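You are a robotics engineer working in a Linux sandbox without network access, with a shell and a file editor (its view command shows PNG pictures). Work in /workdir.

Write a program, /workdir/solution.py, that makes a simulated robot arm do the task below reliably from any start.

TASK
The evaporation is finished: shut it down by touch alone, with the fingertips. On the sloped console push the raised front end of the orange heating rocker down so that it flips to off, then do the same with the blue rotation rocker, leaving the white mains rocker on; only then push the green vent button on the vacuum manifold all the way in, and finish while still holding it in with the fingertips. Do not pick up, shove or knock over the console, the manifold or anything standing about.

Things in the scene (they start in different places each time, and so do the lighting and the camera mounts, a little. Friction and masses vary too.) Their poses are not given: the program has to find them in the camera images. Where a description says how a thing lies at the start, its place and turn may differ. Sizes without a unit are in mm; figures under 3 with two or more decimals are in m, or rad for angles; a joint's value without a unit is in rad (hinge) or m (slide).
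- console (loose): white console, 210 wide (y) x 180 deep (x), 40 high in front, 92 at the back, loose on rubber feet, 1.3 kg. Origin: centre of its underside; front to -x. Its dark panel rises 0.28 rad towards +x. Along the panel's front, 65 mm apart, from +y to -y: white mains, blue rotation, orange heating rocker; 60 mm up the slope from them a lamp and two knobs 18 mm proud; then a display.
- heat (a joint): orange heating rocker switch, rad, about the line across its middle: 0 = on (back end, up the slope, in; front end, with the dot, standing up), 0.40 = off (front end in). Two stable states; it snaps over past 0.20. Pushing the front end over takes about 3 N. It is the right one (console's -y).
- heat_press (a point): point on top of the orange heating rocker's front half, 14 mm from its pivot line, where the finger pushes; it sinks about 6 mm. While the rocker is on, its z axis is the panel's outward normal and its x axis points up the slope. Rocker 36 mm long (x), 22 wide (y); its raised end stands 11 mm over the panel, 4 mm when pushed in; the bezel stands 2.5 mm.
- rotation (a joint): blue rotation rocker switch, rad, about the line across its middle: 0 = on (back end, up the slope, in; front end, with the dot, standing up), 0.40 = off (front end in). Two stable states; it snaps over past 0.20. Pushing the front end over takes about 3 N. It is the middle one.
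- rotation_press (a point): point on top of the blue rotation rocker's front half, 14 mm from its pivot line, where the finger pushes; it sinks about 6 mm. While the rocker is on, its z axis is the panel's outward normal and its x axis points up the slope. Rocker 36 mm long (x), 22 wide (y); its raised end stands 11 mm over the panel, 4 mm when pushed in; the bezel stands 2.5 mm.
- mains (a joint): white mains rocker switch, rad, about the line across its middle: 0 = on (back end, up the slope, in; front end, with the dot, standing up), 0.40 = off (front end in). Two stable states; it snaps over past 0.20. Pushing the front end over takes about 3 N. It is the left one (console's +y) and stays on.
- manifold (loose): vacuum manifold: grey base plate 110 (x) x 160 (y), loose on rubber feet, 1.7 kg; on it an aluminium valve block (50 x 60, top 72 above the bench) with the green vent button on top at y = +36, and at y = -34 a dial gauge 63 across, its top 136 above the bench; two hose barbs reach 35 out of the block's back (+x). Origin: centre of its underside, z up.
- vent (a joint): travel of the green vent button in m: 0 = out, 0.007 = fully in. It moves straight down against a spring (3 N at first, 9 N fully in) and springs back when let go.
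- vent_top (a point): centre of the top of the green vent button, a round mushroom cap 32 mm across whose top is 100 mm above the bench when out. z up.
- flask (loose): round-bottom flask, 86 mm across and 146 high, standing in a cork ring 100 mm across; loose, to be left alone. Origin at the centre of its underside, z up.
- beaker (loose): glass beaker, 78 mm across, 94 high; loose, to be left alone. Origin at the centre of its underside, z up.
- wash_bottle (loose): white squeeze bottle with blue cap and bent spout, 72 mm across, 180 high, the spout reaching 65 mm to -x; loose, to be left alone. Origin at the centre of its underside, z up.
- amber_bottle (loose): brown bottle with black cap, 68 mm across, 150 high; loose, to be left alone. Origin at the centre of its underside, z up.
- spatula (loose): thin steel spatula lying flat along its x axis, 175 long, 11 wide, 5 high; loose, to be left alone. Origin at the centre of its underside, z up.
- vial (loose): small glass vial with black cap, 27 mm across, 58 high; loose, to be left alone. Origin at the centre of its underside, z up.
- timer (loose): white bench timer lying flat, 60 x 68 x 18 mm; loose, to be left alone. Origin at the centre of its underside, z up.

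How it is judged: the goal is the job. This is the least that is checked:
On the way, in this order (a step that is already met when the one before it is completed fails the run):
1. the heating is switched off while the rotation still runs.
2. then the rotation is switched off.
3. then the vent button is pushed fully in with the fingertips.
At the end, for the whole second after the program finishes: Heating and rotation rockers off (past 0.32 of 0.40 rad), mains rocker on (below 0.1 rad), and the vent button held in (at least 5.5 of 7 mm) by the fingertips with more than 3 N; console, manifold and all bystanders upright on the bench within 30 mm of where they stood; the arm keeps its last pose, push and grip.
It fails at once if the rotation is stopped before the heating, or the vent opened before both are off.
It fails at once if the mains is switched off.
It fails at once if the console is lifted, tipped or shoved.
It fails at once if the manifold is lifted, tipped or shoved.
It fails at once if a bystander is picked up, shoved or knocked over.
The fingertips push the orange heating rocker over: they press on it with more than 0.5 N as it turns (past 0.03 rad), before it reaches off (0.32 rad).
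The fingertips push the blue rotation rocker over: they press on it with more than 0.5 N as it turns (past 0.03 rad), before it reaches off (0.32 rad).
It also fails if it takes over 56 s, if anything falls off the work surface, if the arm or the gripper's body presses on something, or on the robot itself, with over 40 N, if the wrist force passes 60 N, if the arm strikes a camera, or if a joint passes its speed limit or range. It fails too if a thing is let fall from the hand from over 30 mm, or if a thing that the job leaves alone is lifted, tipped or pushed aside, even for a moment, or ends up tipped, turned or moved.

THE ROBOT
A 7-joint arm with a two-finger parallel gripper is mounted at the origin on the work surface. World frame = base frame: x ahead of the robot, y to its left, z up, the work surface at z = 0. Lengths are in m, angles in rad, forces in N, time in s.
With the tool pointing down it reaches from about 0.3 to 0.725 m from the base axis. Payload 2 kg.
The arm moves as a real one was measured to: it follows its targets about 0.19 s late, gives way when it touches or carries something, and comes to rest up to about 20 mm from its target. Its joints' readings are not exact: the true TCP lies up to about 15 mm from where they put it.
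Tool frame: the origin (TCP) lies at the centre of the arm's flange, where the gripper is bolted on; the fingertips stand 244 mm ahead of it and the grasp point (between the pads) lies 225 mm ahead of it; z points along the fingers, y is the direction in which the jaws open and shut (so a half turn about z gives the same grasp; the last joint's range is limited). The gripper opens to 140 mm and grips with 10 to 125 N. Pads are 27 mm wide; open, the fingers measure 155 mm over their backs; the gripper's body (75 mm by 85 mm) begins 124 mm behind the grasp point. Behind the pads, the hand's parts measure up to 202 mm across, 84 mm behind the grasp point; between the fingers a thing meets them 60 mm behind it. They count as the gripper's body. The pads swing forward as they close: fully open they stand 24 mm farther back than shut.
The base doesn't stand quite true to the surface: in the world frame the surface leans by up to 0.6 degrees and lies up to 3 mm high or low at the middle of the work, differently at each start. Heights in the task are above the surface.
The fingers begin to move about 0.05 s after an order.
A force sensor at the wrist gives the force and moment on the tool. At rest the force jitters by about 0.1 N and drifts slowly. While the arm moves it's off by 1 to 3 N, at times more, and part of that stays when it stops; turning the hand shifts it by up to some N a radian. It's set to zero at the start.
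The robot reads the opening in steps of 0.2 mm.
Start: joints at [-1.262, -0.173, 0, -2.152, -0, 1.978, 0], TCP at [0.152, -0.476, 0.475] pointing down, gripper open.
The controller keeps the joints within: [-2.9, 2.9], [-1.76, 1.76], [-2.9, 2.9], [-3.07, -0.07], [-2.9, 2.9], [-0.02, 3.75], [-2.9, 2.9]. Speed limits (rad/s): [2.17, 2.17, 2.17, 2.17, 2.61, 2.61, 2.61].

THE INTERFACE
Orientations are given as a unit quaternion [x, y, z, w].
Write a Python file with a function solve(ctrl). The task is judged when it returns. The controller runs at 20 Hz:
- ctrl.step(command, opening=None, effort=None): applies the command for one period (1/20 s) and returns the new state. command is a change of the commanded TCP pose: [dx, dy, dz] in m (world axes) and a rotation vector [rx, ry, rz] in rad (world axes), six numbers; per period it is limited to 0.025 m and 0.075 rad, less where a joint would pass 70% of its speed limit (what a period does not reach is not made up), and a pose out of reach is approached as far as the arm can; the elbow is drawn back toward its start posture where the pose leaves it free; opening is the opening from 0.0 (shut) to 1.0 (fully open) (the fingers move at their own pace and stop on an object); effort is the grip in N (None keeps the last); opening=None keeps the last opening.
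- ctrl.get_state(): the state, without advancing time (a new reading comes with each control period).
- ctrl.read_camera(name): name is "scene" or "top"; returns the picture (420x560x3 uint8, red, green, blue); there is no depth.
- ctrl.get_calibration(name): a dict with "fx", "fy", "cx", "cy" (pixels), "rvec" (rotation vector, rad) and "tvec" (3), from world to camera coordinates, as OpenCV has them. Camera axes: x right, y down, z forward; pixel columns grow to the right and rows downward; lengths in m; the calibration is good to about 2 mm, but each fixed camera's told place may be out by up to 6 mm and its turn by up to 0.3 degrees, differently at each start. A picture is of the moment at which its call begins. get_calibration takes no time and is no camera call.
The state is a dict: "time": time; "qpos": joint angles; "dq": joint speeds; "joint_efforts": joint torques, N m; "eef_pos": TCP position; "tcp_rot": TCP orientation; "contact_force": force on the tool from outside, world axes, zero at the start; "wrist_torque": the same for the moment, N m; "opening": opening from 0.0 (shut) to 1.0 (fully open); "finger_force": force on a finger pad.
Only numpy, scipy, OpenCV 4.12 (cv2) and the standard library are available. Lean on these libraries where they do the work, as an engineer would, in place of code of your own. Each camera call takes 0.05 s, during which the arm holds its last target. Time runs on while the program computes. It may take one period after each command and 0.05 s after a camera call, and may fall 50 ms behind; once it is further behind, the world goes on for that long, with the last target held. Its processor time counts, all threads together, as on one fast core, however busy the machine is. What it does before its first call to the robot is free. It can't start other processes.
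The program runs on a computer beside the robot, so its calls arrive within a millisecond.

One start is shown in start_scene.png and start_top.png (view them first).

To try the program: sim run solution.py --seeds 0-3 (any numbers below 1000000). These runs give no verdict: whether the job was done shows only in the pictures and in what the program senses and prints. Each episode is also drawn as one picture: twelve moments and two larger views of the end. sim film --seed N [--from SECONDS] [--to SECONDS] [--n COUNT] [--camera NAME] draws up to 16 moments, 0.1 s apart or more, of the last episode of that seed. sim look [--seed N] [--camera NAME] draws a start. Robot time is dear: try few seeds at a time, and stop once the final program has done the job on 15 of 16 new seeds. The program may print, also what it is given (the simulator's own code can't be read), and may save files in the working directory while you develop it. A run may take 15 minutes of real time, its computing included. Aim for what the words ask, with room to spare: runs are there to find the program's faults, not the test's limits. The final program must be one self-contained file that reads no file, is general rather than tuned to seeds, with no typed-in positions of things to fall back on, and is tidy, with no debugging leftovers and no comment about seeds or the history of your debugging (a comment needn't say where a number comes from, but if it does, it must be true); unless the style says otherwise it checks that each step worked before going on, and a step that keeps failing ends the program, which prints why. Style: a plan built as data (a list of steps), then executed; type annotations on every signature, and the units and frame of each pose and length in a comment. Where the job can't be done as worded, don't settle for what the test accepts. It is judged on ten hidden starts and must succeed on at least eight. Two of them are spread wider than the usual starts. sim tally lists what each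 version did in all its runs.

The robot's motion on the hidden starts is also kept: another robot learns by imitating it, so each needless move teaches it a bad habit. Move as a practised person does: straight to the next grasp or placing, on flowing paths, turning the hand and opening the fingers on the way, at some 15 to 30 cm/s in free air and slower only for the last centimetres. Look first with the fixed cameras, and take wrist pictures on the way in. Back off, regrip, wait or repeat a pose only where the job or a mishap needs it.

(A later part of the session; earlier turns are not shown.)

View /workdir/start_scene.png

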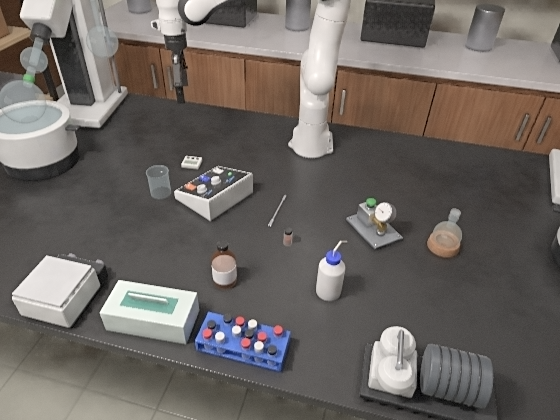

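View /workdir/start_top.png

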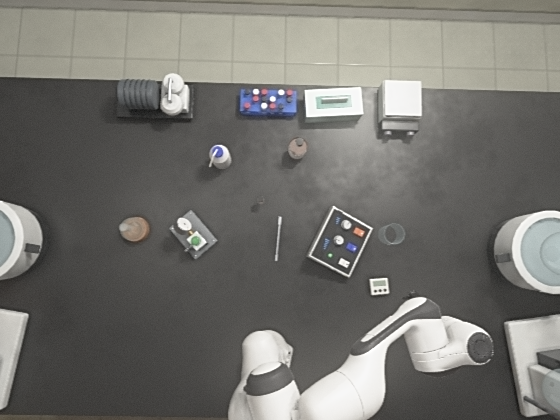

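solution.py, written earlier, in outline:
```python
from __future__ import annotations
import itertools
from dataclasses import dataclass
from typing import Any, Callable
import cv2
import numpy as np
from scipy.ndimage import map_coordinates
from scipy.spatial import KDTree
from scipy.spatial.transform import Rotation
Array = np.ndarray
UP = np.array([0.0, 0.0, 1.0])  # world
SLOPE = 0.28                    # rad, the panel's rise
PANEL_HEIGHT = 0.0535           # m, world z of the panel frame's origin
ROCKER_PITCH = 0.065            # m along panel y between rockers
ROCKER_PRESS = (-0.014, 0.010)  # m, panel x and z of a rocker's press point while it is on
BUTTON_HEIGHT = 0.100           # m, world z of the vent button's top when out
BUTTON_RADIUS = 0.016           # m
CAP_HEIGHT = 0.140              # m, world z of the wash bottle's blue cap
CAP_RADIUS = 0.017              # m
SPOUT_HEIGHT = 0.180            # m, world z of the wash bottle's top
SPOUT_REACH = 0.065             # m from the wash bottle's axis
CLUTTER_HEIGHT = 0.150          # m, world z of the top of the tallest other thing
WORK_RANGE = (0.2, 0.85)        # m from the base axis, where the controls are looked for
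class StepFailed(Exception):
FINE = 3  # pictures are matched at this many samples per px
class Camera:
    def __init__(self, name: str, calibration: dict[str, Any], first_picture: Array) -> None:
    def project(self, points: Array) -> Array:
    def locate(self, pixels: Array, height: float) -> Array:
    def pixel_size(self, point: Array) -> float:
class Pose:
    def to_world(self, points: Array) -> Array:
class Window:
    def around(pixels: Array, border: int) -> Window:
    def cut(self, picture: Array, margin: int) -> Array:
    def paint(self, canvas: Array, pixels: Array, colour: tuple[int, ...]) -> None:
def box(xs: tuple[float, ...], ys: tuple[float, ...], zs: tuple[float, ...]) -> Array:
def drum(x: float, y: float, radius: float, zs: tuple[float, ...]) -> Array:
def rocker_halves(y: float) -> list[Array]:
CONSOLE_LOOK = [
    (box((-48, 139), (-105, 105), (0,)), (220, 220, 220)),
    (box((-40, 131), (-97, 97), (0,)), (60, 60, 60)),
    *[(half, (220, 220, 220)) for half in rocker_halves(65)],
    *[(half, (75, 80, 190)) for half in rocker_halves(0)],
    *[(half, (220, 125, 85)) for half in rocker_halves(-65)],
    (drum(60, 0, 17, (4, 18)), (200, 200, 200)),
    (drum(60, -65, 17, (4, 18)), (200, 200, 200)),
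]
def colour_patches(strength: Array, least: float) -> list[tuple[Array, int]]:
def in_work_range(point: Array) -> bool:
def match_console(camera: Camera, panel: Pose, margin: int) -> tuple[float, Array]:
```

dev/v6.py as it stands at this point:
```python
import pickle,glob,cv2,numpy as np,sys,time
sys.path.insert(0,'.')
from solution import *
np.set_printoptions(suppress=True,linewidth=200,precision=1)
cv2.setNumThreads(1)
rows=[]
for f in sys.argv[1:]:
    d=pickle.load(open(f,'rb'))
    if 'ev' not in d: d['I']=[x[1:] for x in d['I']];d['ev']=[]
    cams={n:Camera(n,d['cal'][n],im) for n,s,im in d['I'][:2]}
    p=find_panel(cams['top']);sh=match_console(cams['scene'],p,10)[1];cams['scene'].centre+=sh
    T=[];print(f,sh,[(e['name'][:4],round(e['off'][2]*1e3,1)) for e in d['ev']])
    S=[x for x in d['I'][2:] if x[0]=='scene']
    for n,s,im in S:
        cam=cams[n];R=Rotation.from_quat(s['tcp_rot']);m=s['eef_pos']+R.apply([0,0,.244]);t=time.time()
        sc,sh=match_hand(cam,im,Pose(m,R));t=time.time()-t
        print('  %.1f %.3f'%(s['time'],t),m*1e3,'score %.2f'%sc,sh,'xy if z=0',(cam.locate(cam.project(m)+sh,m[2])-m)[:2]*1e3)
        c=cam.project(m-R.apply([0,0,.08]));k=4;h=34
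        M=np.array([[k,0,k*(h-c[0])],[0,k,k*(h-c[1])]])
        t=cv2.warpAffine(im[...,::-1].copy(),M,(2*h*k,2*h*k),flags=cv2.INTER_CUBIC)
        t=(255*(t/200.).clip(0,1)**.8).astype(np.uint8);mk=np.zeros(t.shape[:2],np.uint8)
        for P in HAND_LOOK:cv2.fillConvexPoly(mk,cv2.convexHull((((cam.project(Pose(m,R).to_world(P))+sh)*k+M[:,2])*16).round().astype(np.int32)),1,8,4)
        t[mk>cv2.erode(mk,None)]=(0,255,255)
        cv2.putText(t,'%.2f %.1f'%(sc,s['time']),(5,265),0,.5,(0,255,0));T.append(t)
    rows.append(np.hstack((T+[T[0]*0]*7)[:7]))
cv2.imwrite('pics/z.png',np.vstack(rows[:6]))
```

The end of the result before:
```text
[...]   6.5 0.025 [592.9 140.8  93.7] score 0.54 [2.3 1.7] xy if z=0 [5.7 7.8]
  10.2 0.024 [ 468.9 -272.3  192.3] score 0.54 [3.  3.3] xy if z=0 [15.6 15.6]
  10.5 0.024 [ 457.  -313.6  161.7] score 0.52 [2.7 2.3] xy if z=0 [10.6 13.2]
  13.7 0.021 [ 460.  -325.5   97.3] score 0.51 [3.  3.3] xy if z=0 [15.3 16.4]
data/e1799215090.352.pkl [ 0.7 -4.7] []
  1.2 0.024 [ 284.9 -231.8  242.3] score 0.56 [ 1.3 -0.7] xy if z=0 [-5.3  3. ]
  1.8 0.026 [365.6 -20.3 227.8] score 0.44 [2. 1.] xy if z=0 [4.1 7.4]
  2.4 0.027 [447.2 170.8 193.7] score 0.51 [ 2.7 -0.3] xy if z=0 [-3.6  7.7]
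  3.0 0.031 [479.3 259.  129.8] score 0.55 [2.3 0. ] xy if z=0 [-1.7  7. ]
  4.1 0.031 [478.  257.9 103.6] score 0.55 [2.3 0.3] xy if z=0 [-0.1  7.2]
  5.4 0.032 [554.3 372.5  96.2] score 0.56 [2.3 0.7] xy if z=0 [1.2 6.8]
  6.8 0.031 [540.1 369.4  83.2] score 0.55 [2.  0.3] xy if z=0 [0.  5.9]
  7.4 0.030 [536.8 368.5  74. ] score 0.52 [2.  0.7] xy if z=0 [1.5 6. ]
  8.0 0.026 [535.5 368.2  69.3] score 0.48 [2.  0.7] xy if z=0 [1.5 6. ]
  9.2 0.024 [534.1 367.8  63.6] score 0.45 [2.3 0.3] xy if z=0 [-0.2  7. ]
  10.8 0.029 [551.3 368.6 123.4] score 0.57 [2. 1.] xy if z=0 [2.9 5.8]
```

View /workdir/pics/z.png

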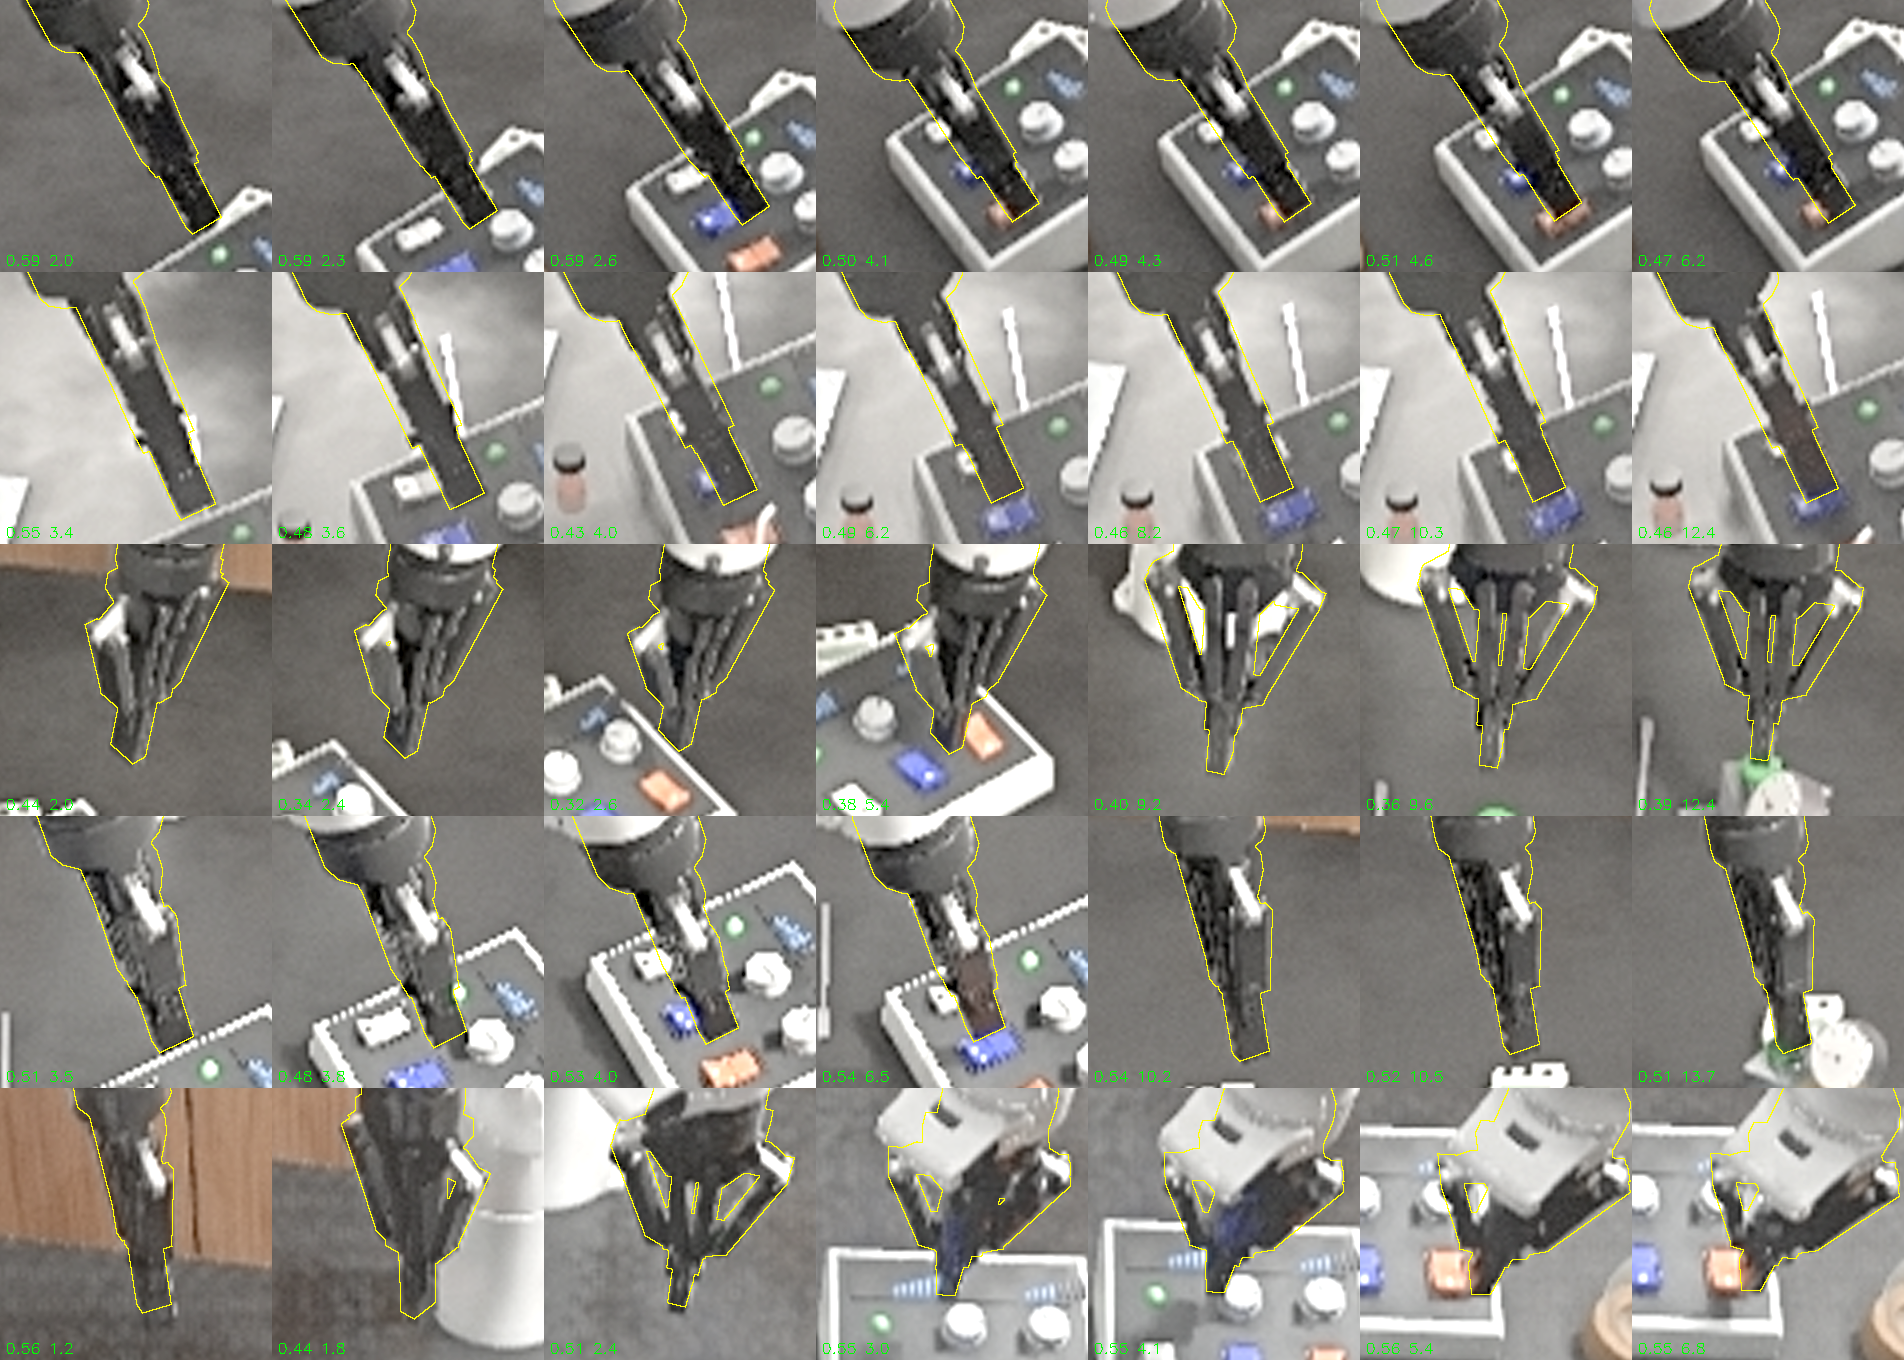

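```bash
cd /workdir; sed "s/x\[0\]=='scene'/x[0]=='top'/; s/S\[/S[/" dev/v6.py | sed "s/T+\[T\[0\]\*0\]\*7)\[:7\]/([T[0]*0]*7+T)[-7:])[:7]/; s/np.hstack((T+/np.hstack((/" > dev/v7.py; sed -i 's/rows.append.*/rows.append(np.hstack(([T[0]*0]*7+T)[-7:]))/' dev/v7.py; python3 dev/v7.py data/e*.pkl data/r*.pkl
```

View /workdir/pics/z.png

```text
data/e1799215090.352.pkl [ 0.7 -4.7] []
  1.2 0.028 [ 294.3 -208.4  242.3] score 0.19 [ 9.  -1.3] xy if z=0 [  4. -29.]
  1.8 0.024 [374.   2. 226.] score 0.20 [-5.3  7.3] xy if z=0 [-23.7  17.6]
  2.4 0.027 [454.4 186.5 187.6] score 0.31 [-2.  0.] xy if z=0 [0.1 6.8]
  3.0 0.027 [478.  260.9 125.3] score 0.36 [-2.7  0. ] xy if z=0 [0.1 9.5]
  4.1 0.028 [478.1 258.  103.6] score 0.32 [-2.7 -0.3] xy if z=0 [1.3 9.7]
  5.5 0.028 [554.3 372.8  97. ] score 0.42 [-2.  -0.3] xy if z=0 [1.3 7.4]
  6.9 0.027 [539.7 369.3  82.3] score 0.36 [-2.3 -1.7] xy if z=0 [6.3 8.8]
  7.5 0.023 [536.5 368.4  73. ] score 0.29 [-2.7 -2. ] xy if z=0 [ 7.6 10.1]
  8.1 0.026 [535.5 368.2  68.6] score 0.27 [-2.3 -1.3] xy if z=0 [5.1 8.8]
  9.3 0.025 [534.1 367.8  63.6] score 0.25 [2.7 1. ] xy if z=0 [ -3.8 -10.1]
  10.9 0.024 [551.4 368.7 122.9] score 0.46 [-2.  -0.7] xy if z=0 [2.5 7.3]
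data/r15702_74074.pkl [-4.7  1.7] [('heat', np.float64(-9.6)), ('heat', np.float64(-10.0)), ('heat', np.float64(-8.3))]
  2.2 0.025 [ 502.9 -319.9  179.4] score 0.29 [ -9.7 -12.7] xy if z=0 [45.4 31.6]
  2.5 0.022 [ 508.2 -315.8  136.8] score 0.31 [-10.3  -2. ] xy if z=0 [ 8.  36.8]
  2.8 0.025 [ 512.6 -317.1   95.2] score 0.28 [ -8. -13.] xy if z=0 [49.2 27.3]
  4.2 0.025 [ 512.7 -315.6   67.6] score 0.24 [-13.   -5.3] xy if z=0 [21.3 48. ]
  4.4 0.023 [ 513.8 -315.4   69.1] score 0.24 [-11.3 -13. ] xy if z=0 [50.4 40.4]
  4.7 0.020 [ 520.6 -317.9   90.1] score 0.25 [-11.7 -13. ] xy if z=0 [49.8 41.1]
  6.3 0.020 [ 513.9 -313.6   67.9] score 0.24 [-12.  -12.7] xy if z=0 [49.2 43.1]
  6.6 0.020 [ 519.4 -317.    73. ] score 0.24 [-12. -13.] xy if z=0 [50.3 42.9]
  6.9 0.018 [ 525.2 -319.2   93.5] score 0.25 [-12.7 -12.7] xy if z=0 [48.5 44.8]
  9.5 0.022 [ 509.8 -309.1   68.4] score 0.25 [-12. -13.] xy if z=0 [50.4 43. ]
data/r15705_11281.pkl [-1.3 -3. ] [('heat', np.float64(-12.5)), ('rota', np.float64(-11.8)), ('rota', np.float64(-9.6)), ('rota', np.float64(-12.6))]
  3.5 0.021 [692.9  83.3 185. ] score 0.21 [-13.   9.] xy if z=0 [-33.2  45.4]
  3.8 0.020 [707.6  86.6 132.4] score 0.22 [-13.    8.3] xy if z=0 [-31.9  47.2]
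  4.1 0.021 [713.1  88.3  95.2] score 0.22 [5.3 0. ] xy if z=0 [  0.2 -20.2]
  12.4 0.023 [647.1  65.1  69.8] score 0.18 [10.3 13. ] xy if z=0 [-49.9 -40.2]
data/r15708_49368.pkl [1. 2.] [('heat', np.float64(-2.7)), ('rota', np.float64(-4.2)), ('vent', np.float64(-5.1))]
  2.2 0.024 [ 422.3 -164.3  189.9] score 0.30 [-11.  13.] xy if z=0 [-45.4  37.2]
  2.5 0.022 [ 434.3 -157.4  142.9] score 0.40 [-8.7 11.3] xy if z=0 [-40.9  30.3]
  2.8 0.023 [ 440.8 -150.6   96.5] score 0.40 [-4.3  9.3] xy if z=0 [-34.6  15.5]
  9.4 0.022 [493.3 102.  172.9] score 0.19 [ -0.7 -10.7] xy if z=0 [37.7  3.5]
  9.7 0.023 [497.1 120.  136.4] score 0.19 [-0.3 13. ] xy if z=0 [-46.9  -0.4]
  12.4 0.022 [496.8 125.   97.6] score 0.24 [ 0.7 13. ] xy if z=0 [-48.   -4.1]
data/r15718_54382.pkl [ 2.  -1.3] [('heat', np.float64(-9.1)), ('rota', np.float64(-9.9)), ('vent', np.float64(-4.8))]
  3.6 0.018 [628.  158.9 186.6] score 0.23 [-6.7 -1.7] xy if z=0 [ 5.6 23.6]
  3.9 0.021 [641.1 165.2 135.3] score 0.17 [-6.  -2.3] xy if z=0 [ 8.4 22.1]
  4.2 0.021 [646.  167.3  95.8] score 0.15 [-6. -4.] xy if z=0 [15.  22.9]
  10.3 0.023 [ 459.6 -299.   180.7] score 0.14 [-1.3 -5. ] xy if z=0 [17.5  4.4]
  10.7 0.021 [ 458.1 -318.4  142.2] score 0.15 [ 6.3 13. ] xy if z=0 [-46.2 -21.9]
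  13.7 0.023 [ 460.  -325.5   97.3] score 0.14 [ 13.  -11.7] xy if z=0 [ 44.1 -49.1]
```

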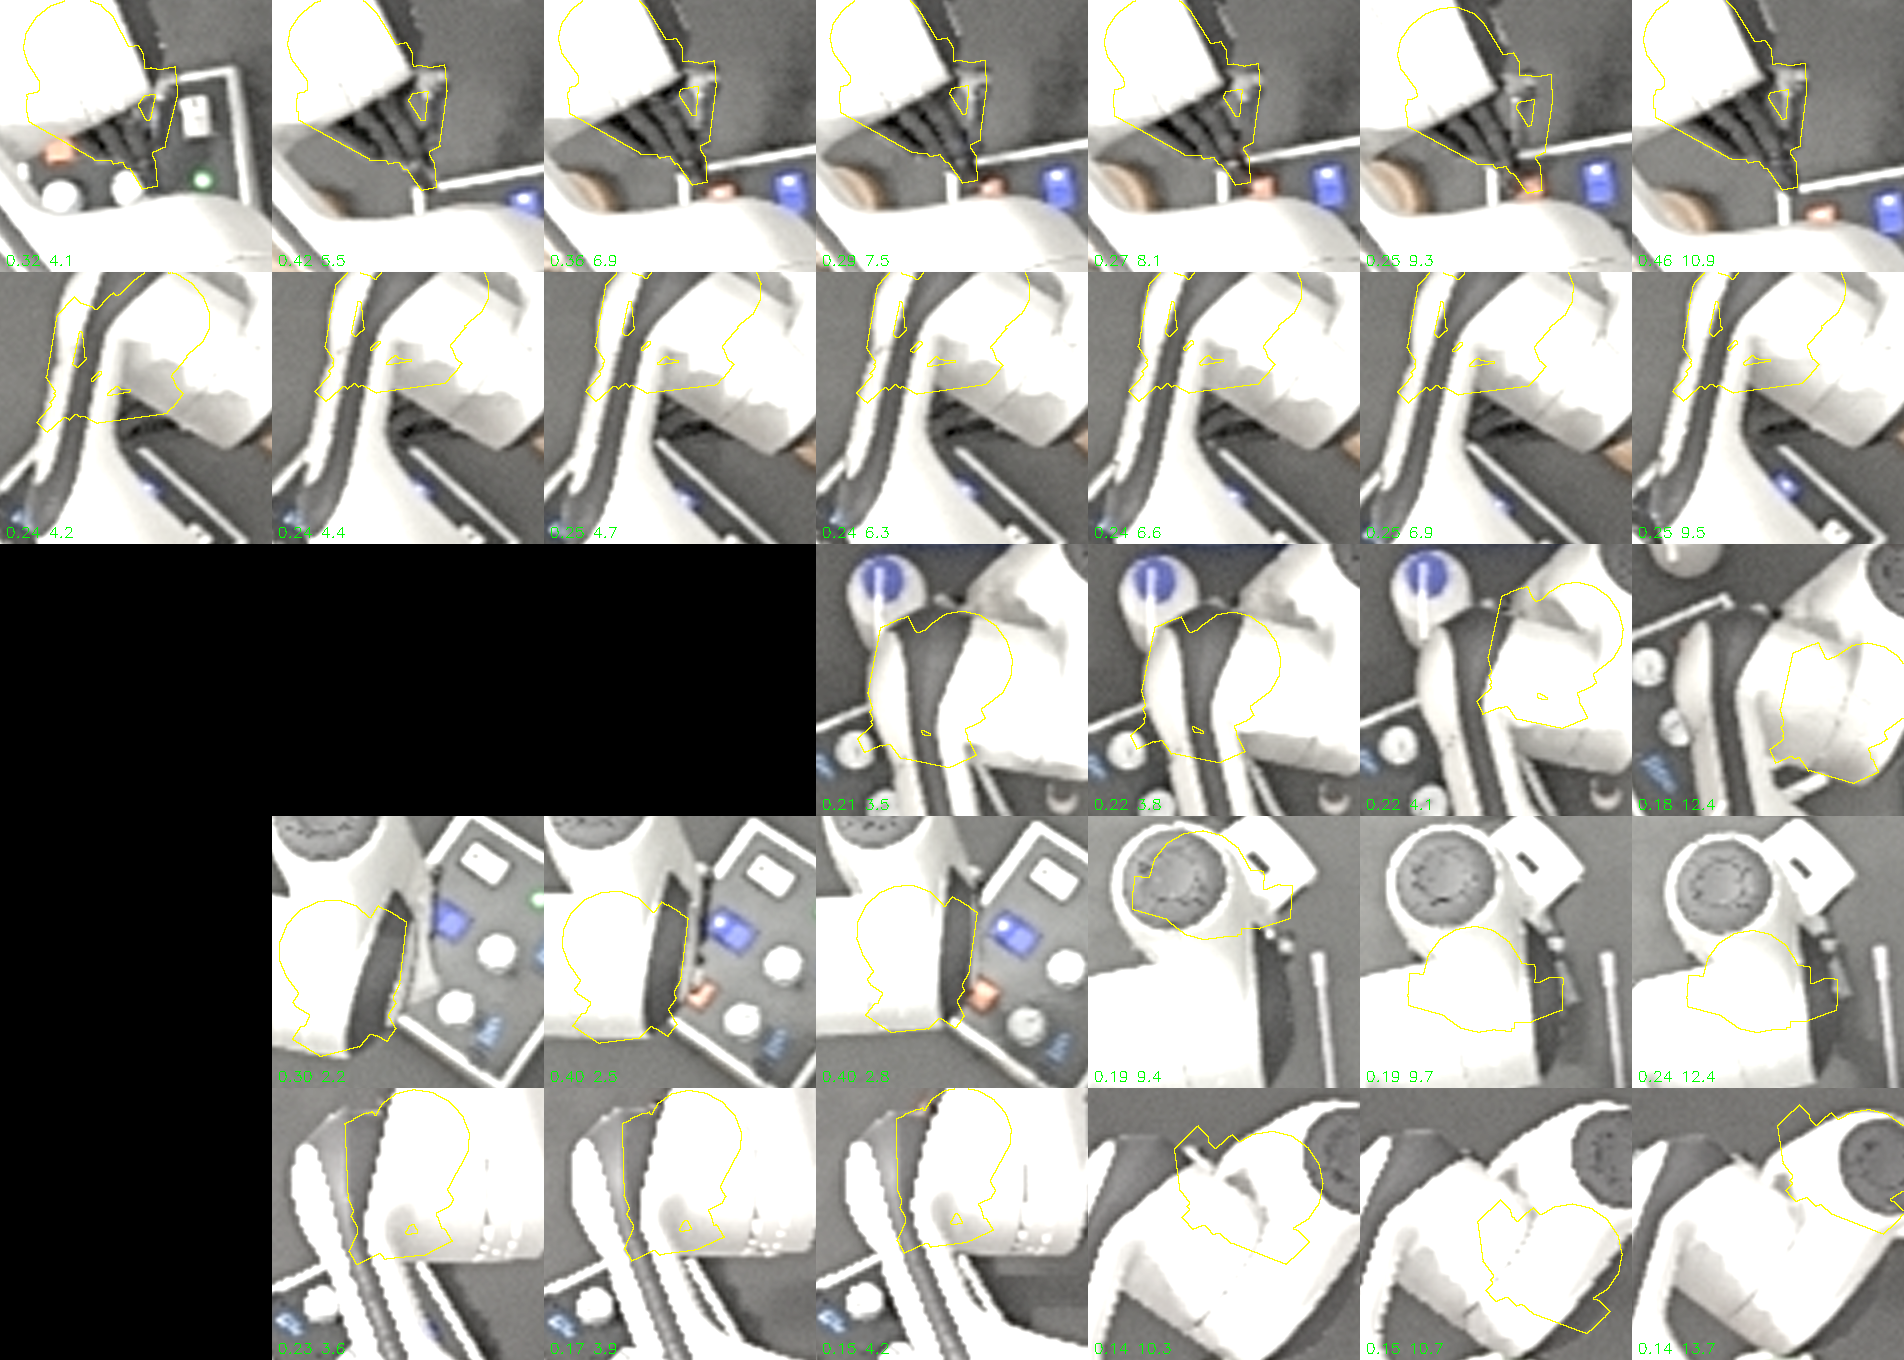

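```bash
cd /workdir; cat dev/a_head.py dev/b_see.py dev/c_hand.py dev/d_move.py dev/e_job.py > dev/ex3.py; cat >> dev/ex3.py <<'E'

def solve(ctrl):
    import pickle
    np.set_printoptions(suppress=True,precision=1)
    cams={n:Camera(n,ctrl.get_calibration(n),ctrl.read_camera(n)) for n in("top","scene")}
    top,sc=cams['top'],cams['scene']
    panel=find_panel(top);sh=match_console(sc,panel,10)[1];sc.centre+=sh
    arm=Arm(ctrl);job=Job(arm,cams);HandOffset.touch=lambda s,h:None
    heat=panel.to_world(np.array([-.014,-.065,.01]))
    rot=panel.to_world(np.array([-.014,0,.01]))
    # lean sideways about the slope axis, away from the top camera
    best=None
    for sg in(1,-1):
        for yw in (0,np.pi):
            R=panel.rotation*Rotation.from_euler('XZ',[sg*.5,yw])*POINT_DOWN
            ray=(top.origin-heat)/np.linalg.norm(top.origin-heat)
            c=-R.apply(UP)@ray+.05*(R*arm.tip.rotation.inv()).magnitude()
            if best is None or c<best[0]:best=(c,R)
    R=best[1];out=[]
    def both(tag):
        A=np.zeros((3,3));b=np.zeros(3);r=[]
        for cam in(top,sc):
            im,tip=arm.photograph(cam);s,shift=match_hand(cam,im,tip);out.append((cam.name,im,tip.position,tip.rotation.as_quat(),shift))
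            p=cam.locate(cam.project(tip.position)+shift,tip.position[2]);d=p-cam.origin;d/=np.linalg.norm(d)
            N=np.eye(3)-np.outer(d,d);A+=N;b+=N@(p-tip.position);r.append((round(s,2),(p-tip.position)[:2]*1e3))
        dl=np.linalg.solve(A,b);print(tag,r,'tri',dl*1e3);return dl
    push=Push('h',heat,R,.2,.05,(),0,5,0,0)
    job.approach(push,heat,.2)
    for i in range(6):job.steer(Pose(heat+.05*UP,R),(1,1,1))
    dl=both('hover');dl=(dl+both('hover'))/2
    if np.abs(dl).max()>.03:return
    job.offset.value=dl
    low=min((R.apply([0,s*.007,0]) for s in(1,-1)),key=lambda v:v[2])
    for i in range(12):job.steer(Pose(heat-low+(.05-.0025*i)*UP,R),(1,1,1))
    push=Push('h',heat,R,.2,.02,(),0,5,0,0)
    HandOffset.touch=lambda s,h:print('touch dz (expected about tri z - 1)',round(h*1e3,1),'heat',heat*1e3)
    print('sank',job.press(push,heat-low));both('pressed')
    pickle.dump((cams['scene'].centre,out),open(f'/workdir/data/x{int(heat[0]*1e3)}.pkl','wb'))
E
sim run dev/ex3.py --seeds 0-2
```

```text
seed 0: ran (8.2 s)
  peaks (forces smoothed over 0.04 s; joint_speed as a share of its limit): {'wrist_N': 7.7, 'joint_speed': 0.63}
  printed:
    hover [(0.53, array([0.1, 8.5])), (0.57, array([6., 6.]))] tri [ 0.7  8.1 -4.2]
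    hover [(0.54, array([0.1, 7.2])), (0.57, array([6.2, 5. ]))] tri [ 0.7  7.1 -4.5]
    touch dz (expected about tri z - 1) -16.7 heat [529.7 364.4  59.2]
    sank 0.005070230641258583
    pressed [(0.47, array([-1.2,  8.6])), (0.51, array([2.8, 7.1]))] tri [-0.7  8.4 -2.9]
seed 1: ran (6.7 s)
  peaks (forces smoothed over 0.04 s; joint_speed as a share of its limit): {'wrist_N': 9.96, 'joint_speed': 0.28}
  printed:
    hover [(0.39, array([-6.9, 19.8])), (0.48, array([-0.6, 19.7]))] tri [-6.1 18.  -4.6]
    hover [(0.41, array([-7. , 19.8])), (0.49, array([-2.2, 19.1]))] tri [-6.3 18.2 -3.3]
    touch dz (expected about tri z - 1) -3.9 heat [ 514.5 -313.    59.2]
    sank 0.006824149661384699
    pressed [(0.3, array([-8.5, 21.9])), (0.42, array([-32.1,  -7.7]))] tri [-7.8 15.8 20.9]
seed 2: ran (7.65 s)
  peaks (forces smoothed over 0.04 s; joint_speed as a share of its limit): {'wrist_N': 10.27, 'joint_speed': 0.6}
  printed:
    hover [(0.37, array([7.4, 6.4])), (0.47, array([6.8, 8.6]))] tri [7.3 7.5 0.2]
    hover [(0.38, array([6.2, 6.4])), (0.54, array([6.9, 7.7]))] tri [ 6.3  7.  -0.8]
    touch dz (expected about tri z - 1) -8.1 heat [644.1 171.4  59.2]
    sank 0.005523520232149665
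    pressed [(0.29, array([5.1, 7.8])), (0.33, array([6.8, 7.8]))] tri [ 5.4  7.8 -1.4]
seed 0 drawn, picture: /workdir/pics/film_25_0.png
seed 1 drawn, picture: /workdir/pics/film_25_1.png
seed 2 drawn, picture: /workdir/pics/film_25_2.png
3 run
```

```bash
cd /workdir; cat > dev/v8.py <<'E'
import pickle,glob,sys
sys.path.insert(0,'.')
from solution import *
D=[pickle.load(open(f,'rb')) for f in sorted(glob.glob('data/g*.pkl'))]
rows=[]
for k,x in((1,529),(0,514),(4,644)):
    d=D[k];top=Camera('top',d['top_cal'],d['top'][0]);sc=Camera('scene',d['scene_cal'],d['scene'][0])
    p=find_panel(top);sc.centre=sc.centre+match_console(sc,p,10)[1]
    c0,out=pickle.load(open(f'data/x{x}.pkl','rb'))
    heat=p.to_world(np.array([-.014,-.045,.01]));T=[]
    for cam,im,o in((sc,sc.first_picture,None),(sc,out[5][1],out[5]),(top,top.first_picture,None),(top,out[4][1],out[4])):
        c=cam.project(heat);K=9;h=26
        M=np.array([[K,0,K*(h-c[0])],[0,K,K*(h-c[1])]])
        t=cv2.warpAffine(im[...,::-1].astype(np.uint8),M,(2*h*K,2*h*K),flags=cv2.INTER_CUBIC);t=(255*(t/255.)**.7).astype(np.uint8)
        dr=lambda px,col:cv2.polylines(t,[cv2.convexHull(((px*K+M[:,2])*16).round().astype(np.int32))],True,col,1,8,4)
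        if o is None:
            for P,_ in CONSOLE_LOOK:dr(cam.project(p.to_world(P)),(0,255,0))
        else:
            for P in (HAND_LOOK[0],HAND_LOOK[7],HAND_LOOK[3],HAND_LOOK[10]):dr(cam.project(Pose(o[2],Rotation.from_quat(o[3])).to_world(P))+o[4],(0,255,255))
        T.append(t)
    rows.append(np.hstack(T))
cv2.imwrite('pics/z.png',np.vstack(rows))
E
python3 dev/v8.py
```

View /workdir/pics/z.png

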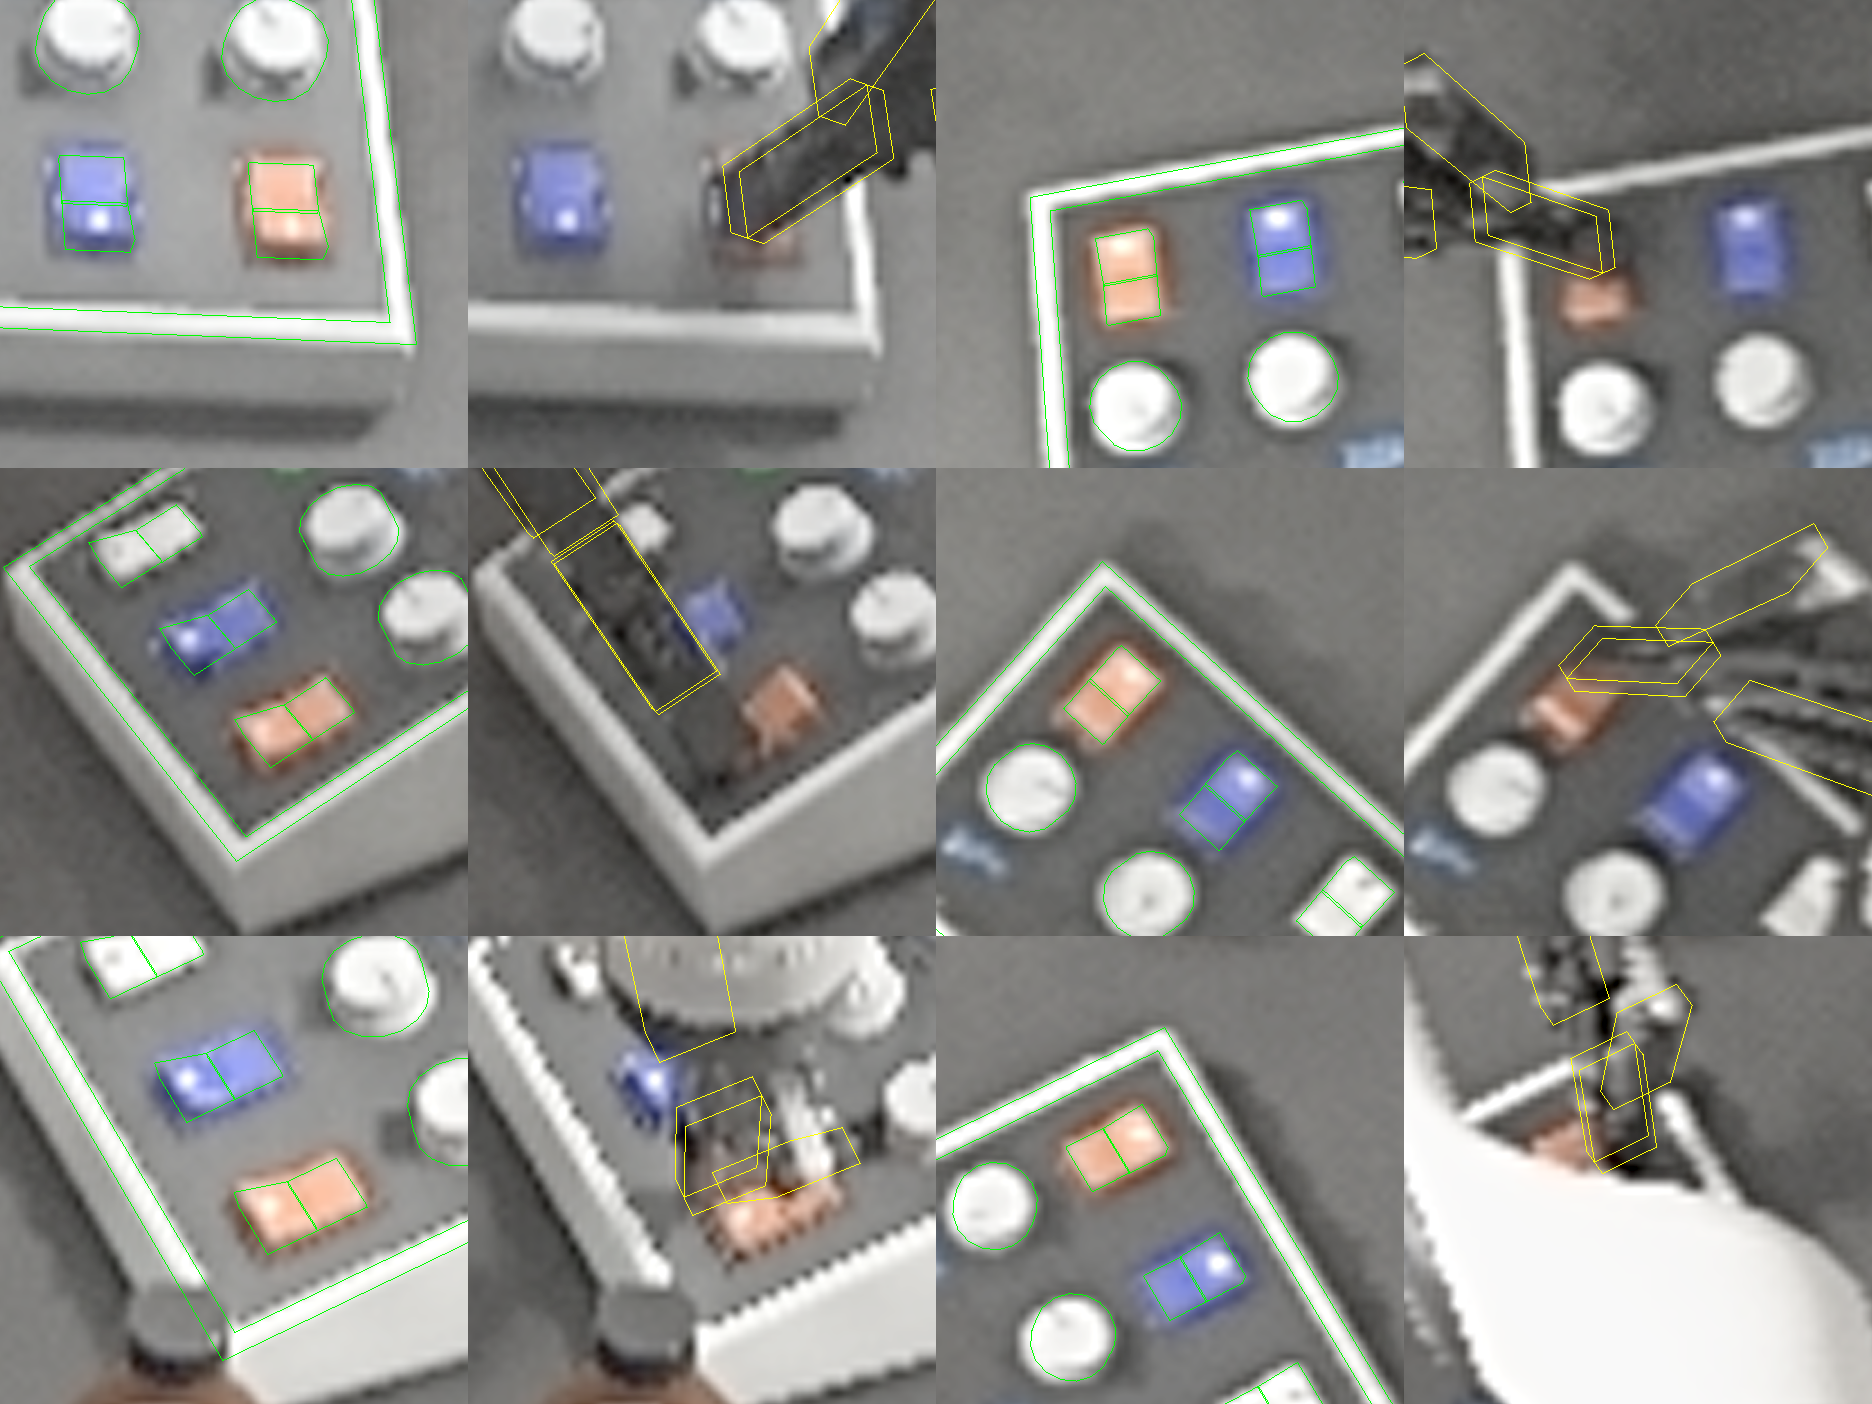

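```bash
cd /workdir; cat dev/a_head.py dev/b_see.py dev/c_hand.py dev/d_move.py dev/e_job.py > dev/ex4.py; cat >> dev/ex4.py <<'E'

def solve(ctrl):
    import pickle
    np.set_printoptions(suppress=True,precision=2)
    cams={n:Camera(n,ctrl.get_calibration(n),ctrl.read_camera(n)) for n in("top","scene")}
    top,sc=cams['top'],cams['scene']
    arm=Arm(ctrl);job=Job(arm,cams);out=[]
    P=np.array([.57,-.27,0.])
    def both(tag):
        A=np.zeros((3,3));b=np.zeros(3);r=[]
        for cam in(top,sc):
            im,tip=arm.photograph(cam);s,shift=match_hand(cam,im,tip);out.append((cam.name,im,tip.position,tip.rotation.as_quat(),shift))
            p=cam.locate(cam.project(tip.position)+shift,tip.position[2]);d=p-cam.origin;d/=np.linalg.norm(d)
            N=np.eye(3)-np.outer(d,d);A+=N;b+=N@(p-tip.position);r.append((round(s,2),(p-tip.position)[:2]*1e3))
        print(tag,r,'tri',np.linalg.solve(A,b)*1e3,'tip',tip.position*1e3)
    def hold(n):
        w=[]
        for i in range(n):arm.step(arm.target,(0,0,0));w.append(np.r_[arm.force,arm.state['wrist_torque']])
        return np.mean(w[-6:],0)
    HandOffset.touch=lambda s,h:print('touch z',round(-h*1e3,1))
    for lean in(0,.8):
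        R=Rotation.from_euler('XZ',[lean,0])*POINT_DOWN
        push=Push('h',P,R,.2 if not lean else .08,.025,(),0,3,0,0)
        job.approach(push,P,push.over);job.press(push,P);a=hold(10);both('pressed')
        for i in range(10):arm.step(Pose(arm.target.position-.002*UP,R),(0,0,0))
        b=hold(12);Rt=arm.tip.rotation.inv();F=Rt.apply((b-a)[:3]);T=Rt.apply((b-a)[3:])
        print('dF',F,'dT',T*1e3,'z',arm.tip.position[2]*1e3,'L if y=-+7:',[(s*7*F[2]-T[0]*1e3)/F[1] for s in(1,-1)],'tilt',arm.tip.rotation.apply(UP))
    pickle.dump((top.__dict__,sc.__dict__,out),open(f'/workdir/data/y.pkl','wb'))
E
sim run dev/ex4.py --seeds 0-0
cat > dev/v9.py <<'E'
import pickle,glob,sys
sys.path.insert(0,'.')
from solution import *
a,b,out=pickle.load(open('data/y.pkl','rb'));cams={}
for x in(a,b):c=Camera.__new__(Camera);c.__dict__=x;cams[c.name]=c
T=[]
for o in out[1:]:
    cam=cams[o[0]];R=Rotation.from_quat(o[3]);c=cam.project(o[2]-.04*R.apply(UP));K=10;h=30
    M=np.array([[K,0,K*(h-c[0])],[0,K,K*(h-c[1])]])
    t=cv2.warpAffine(o[1][...,::-1].astype(np.uint8),M,(2*h*K,2*h*K),flags=cv2.INTER_CUBIC);t=(255*(t/140.).clip(0,1)).astype(np.uint8)
    for P in (HAND_LOOK[0],HAND_LOOK[7],HAND_LOOK[3],HAND_LOOK[10]):cv2.polylines(t,[cv2.convexHull((((cam.project(Pose(o[2],R).to_world(P))+o[4])*K+M[:,2])*16).round().astype(np.int32))],True,(0,255,255),1,8,4)
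    T.append(t)
cv2.imwrite('pics/z.png',np.hstack(T))
E
python3 dev/v9.py
```

View /workdir/pics/z.png

```text
seed 0: ran (12.6 s)
  peaks (forces smoothed over 0.04 s; joint_speed as a share of its limit): {'wrist_N': 20.49, 'joint_speed': 0.54}
  printed:
    touch z 9.6
    pressed [(0.22, array([ 6.87, 42.39])), (0.46, array([-17.94,   6.02]))] tri [ 6.93 32.8  26.72] tip [ 569.59 -271.54    9.56]
    dF [ -3.39  -1.39 -11.25] dT [  585.19 -1122.54   -34.36] z 9.301825483190807 L if y=-+7: [np.float64(479.12366894380904), np.float64(365.47218025628655)] tilt [-0.01 -0.   -1.  ]
    touch z 8.8
    pressed [(0.18, array([ 23.16, -48.5 ])), (0.35, array([-13.63,   1.85]))] tri [ 11.3  -15.98  24.6 ] tip [ 568.03 -268.33    8.67]
    dF [-3.11 -6.92 -7.86] dT [ 2377.87 -1126.33     3.48] z 7.815768165059106 L if y=-+7: [np.float64(351.4271819592671), np.float64(335.5414070133768)] tilt [ 0.01  0.73 -0.68]
seed 0 drawn, picture: /workdir/pics/film_26_0.png
1 run
```

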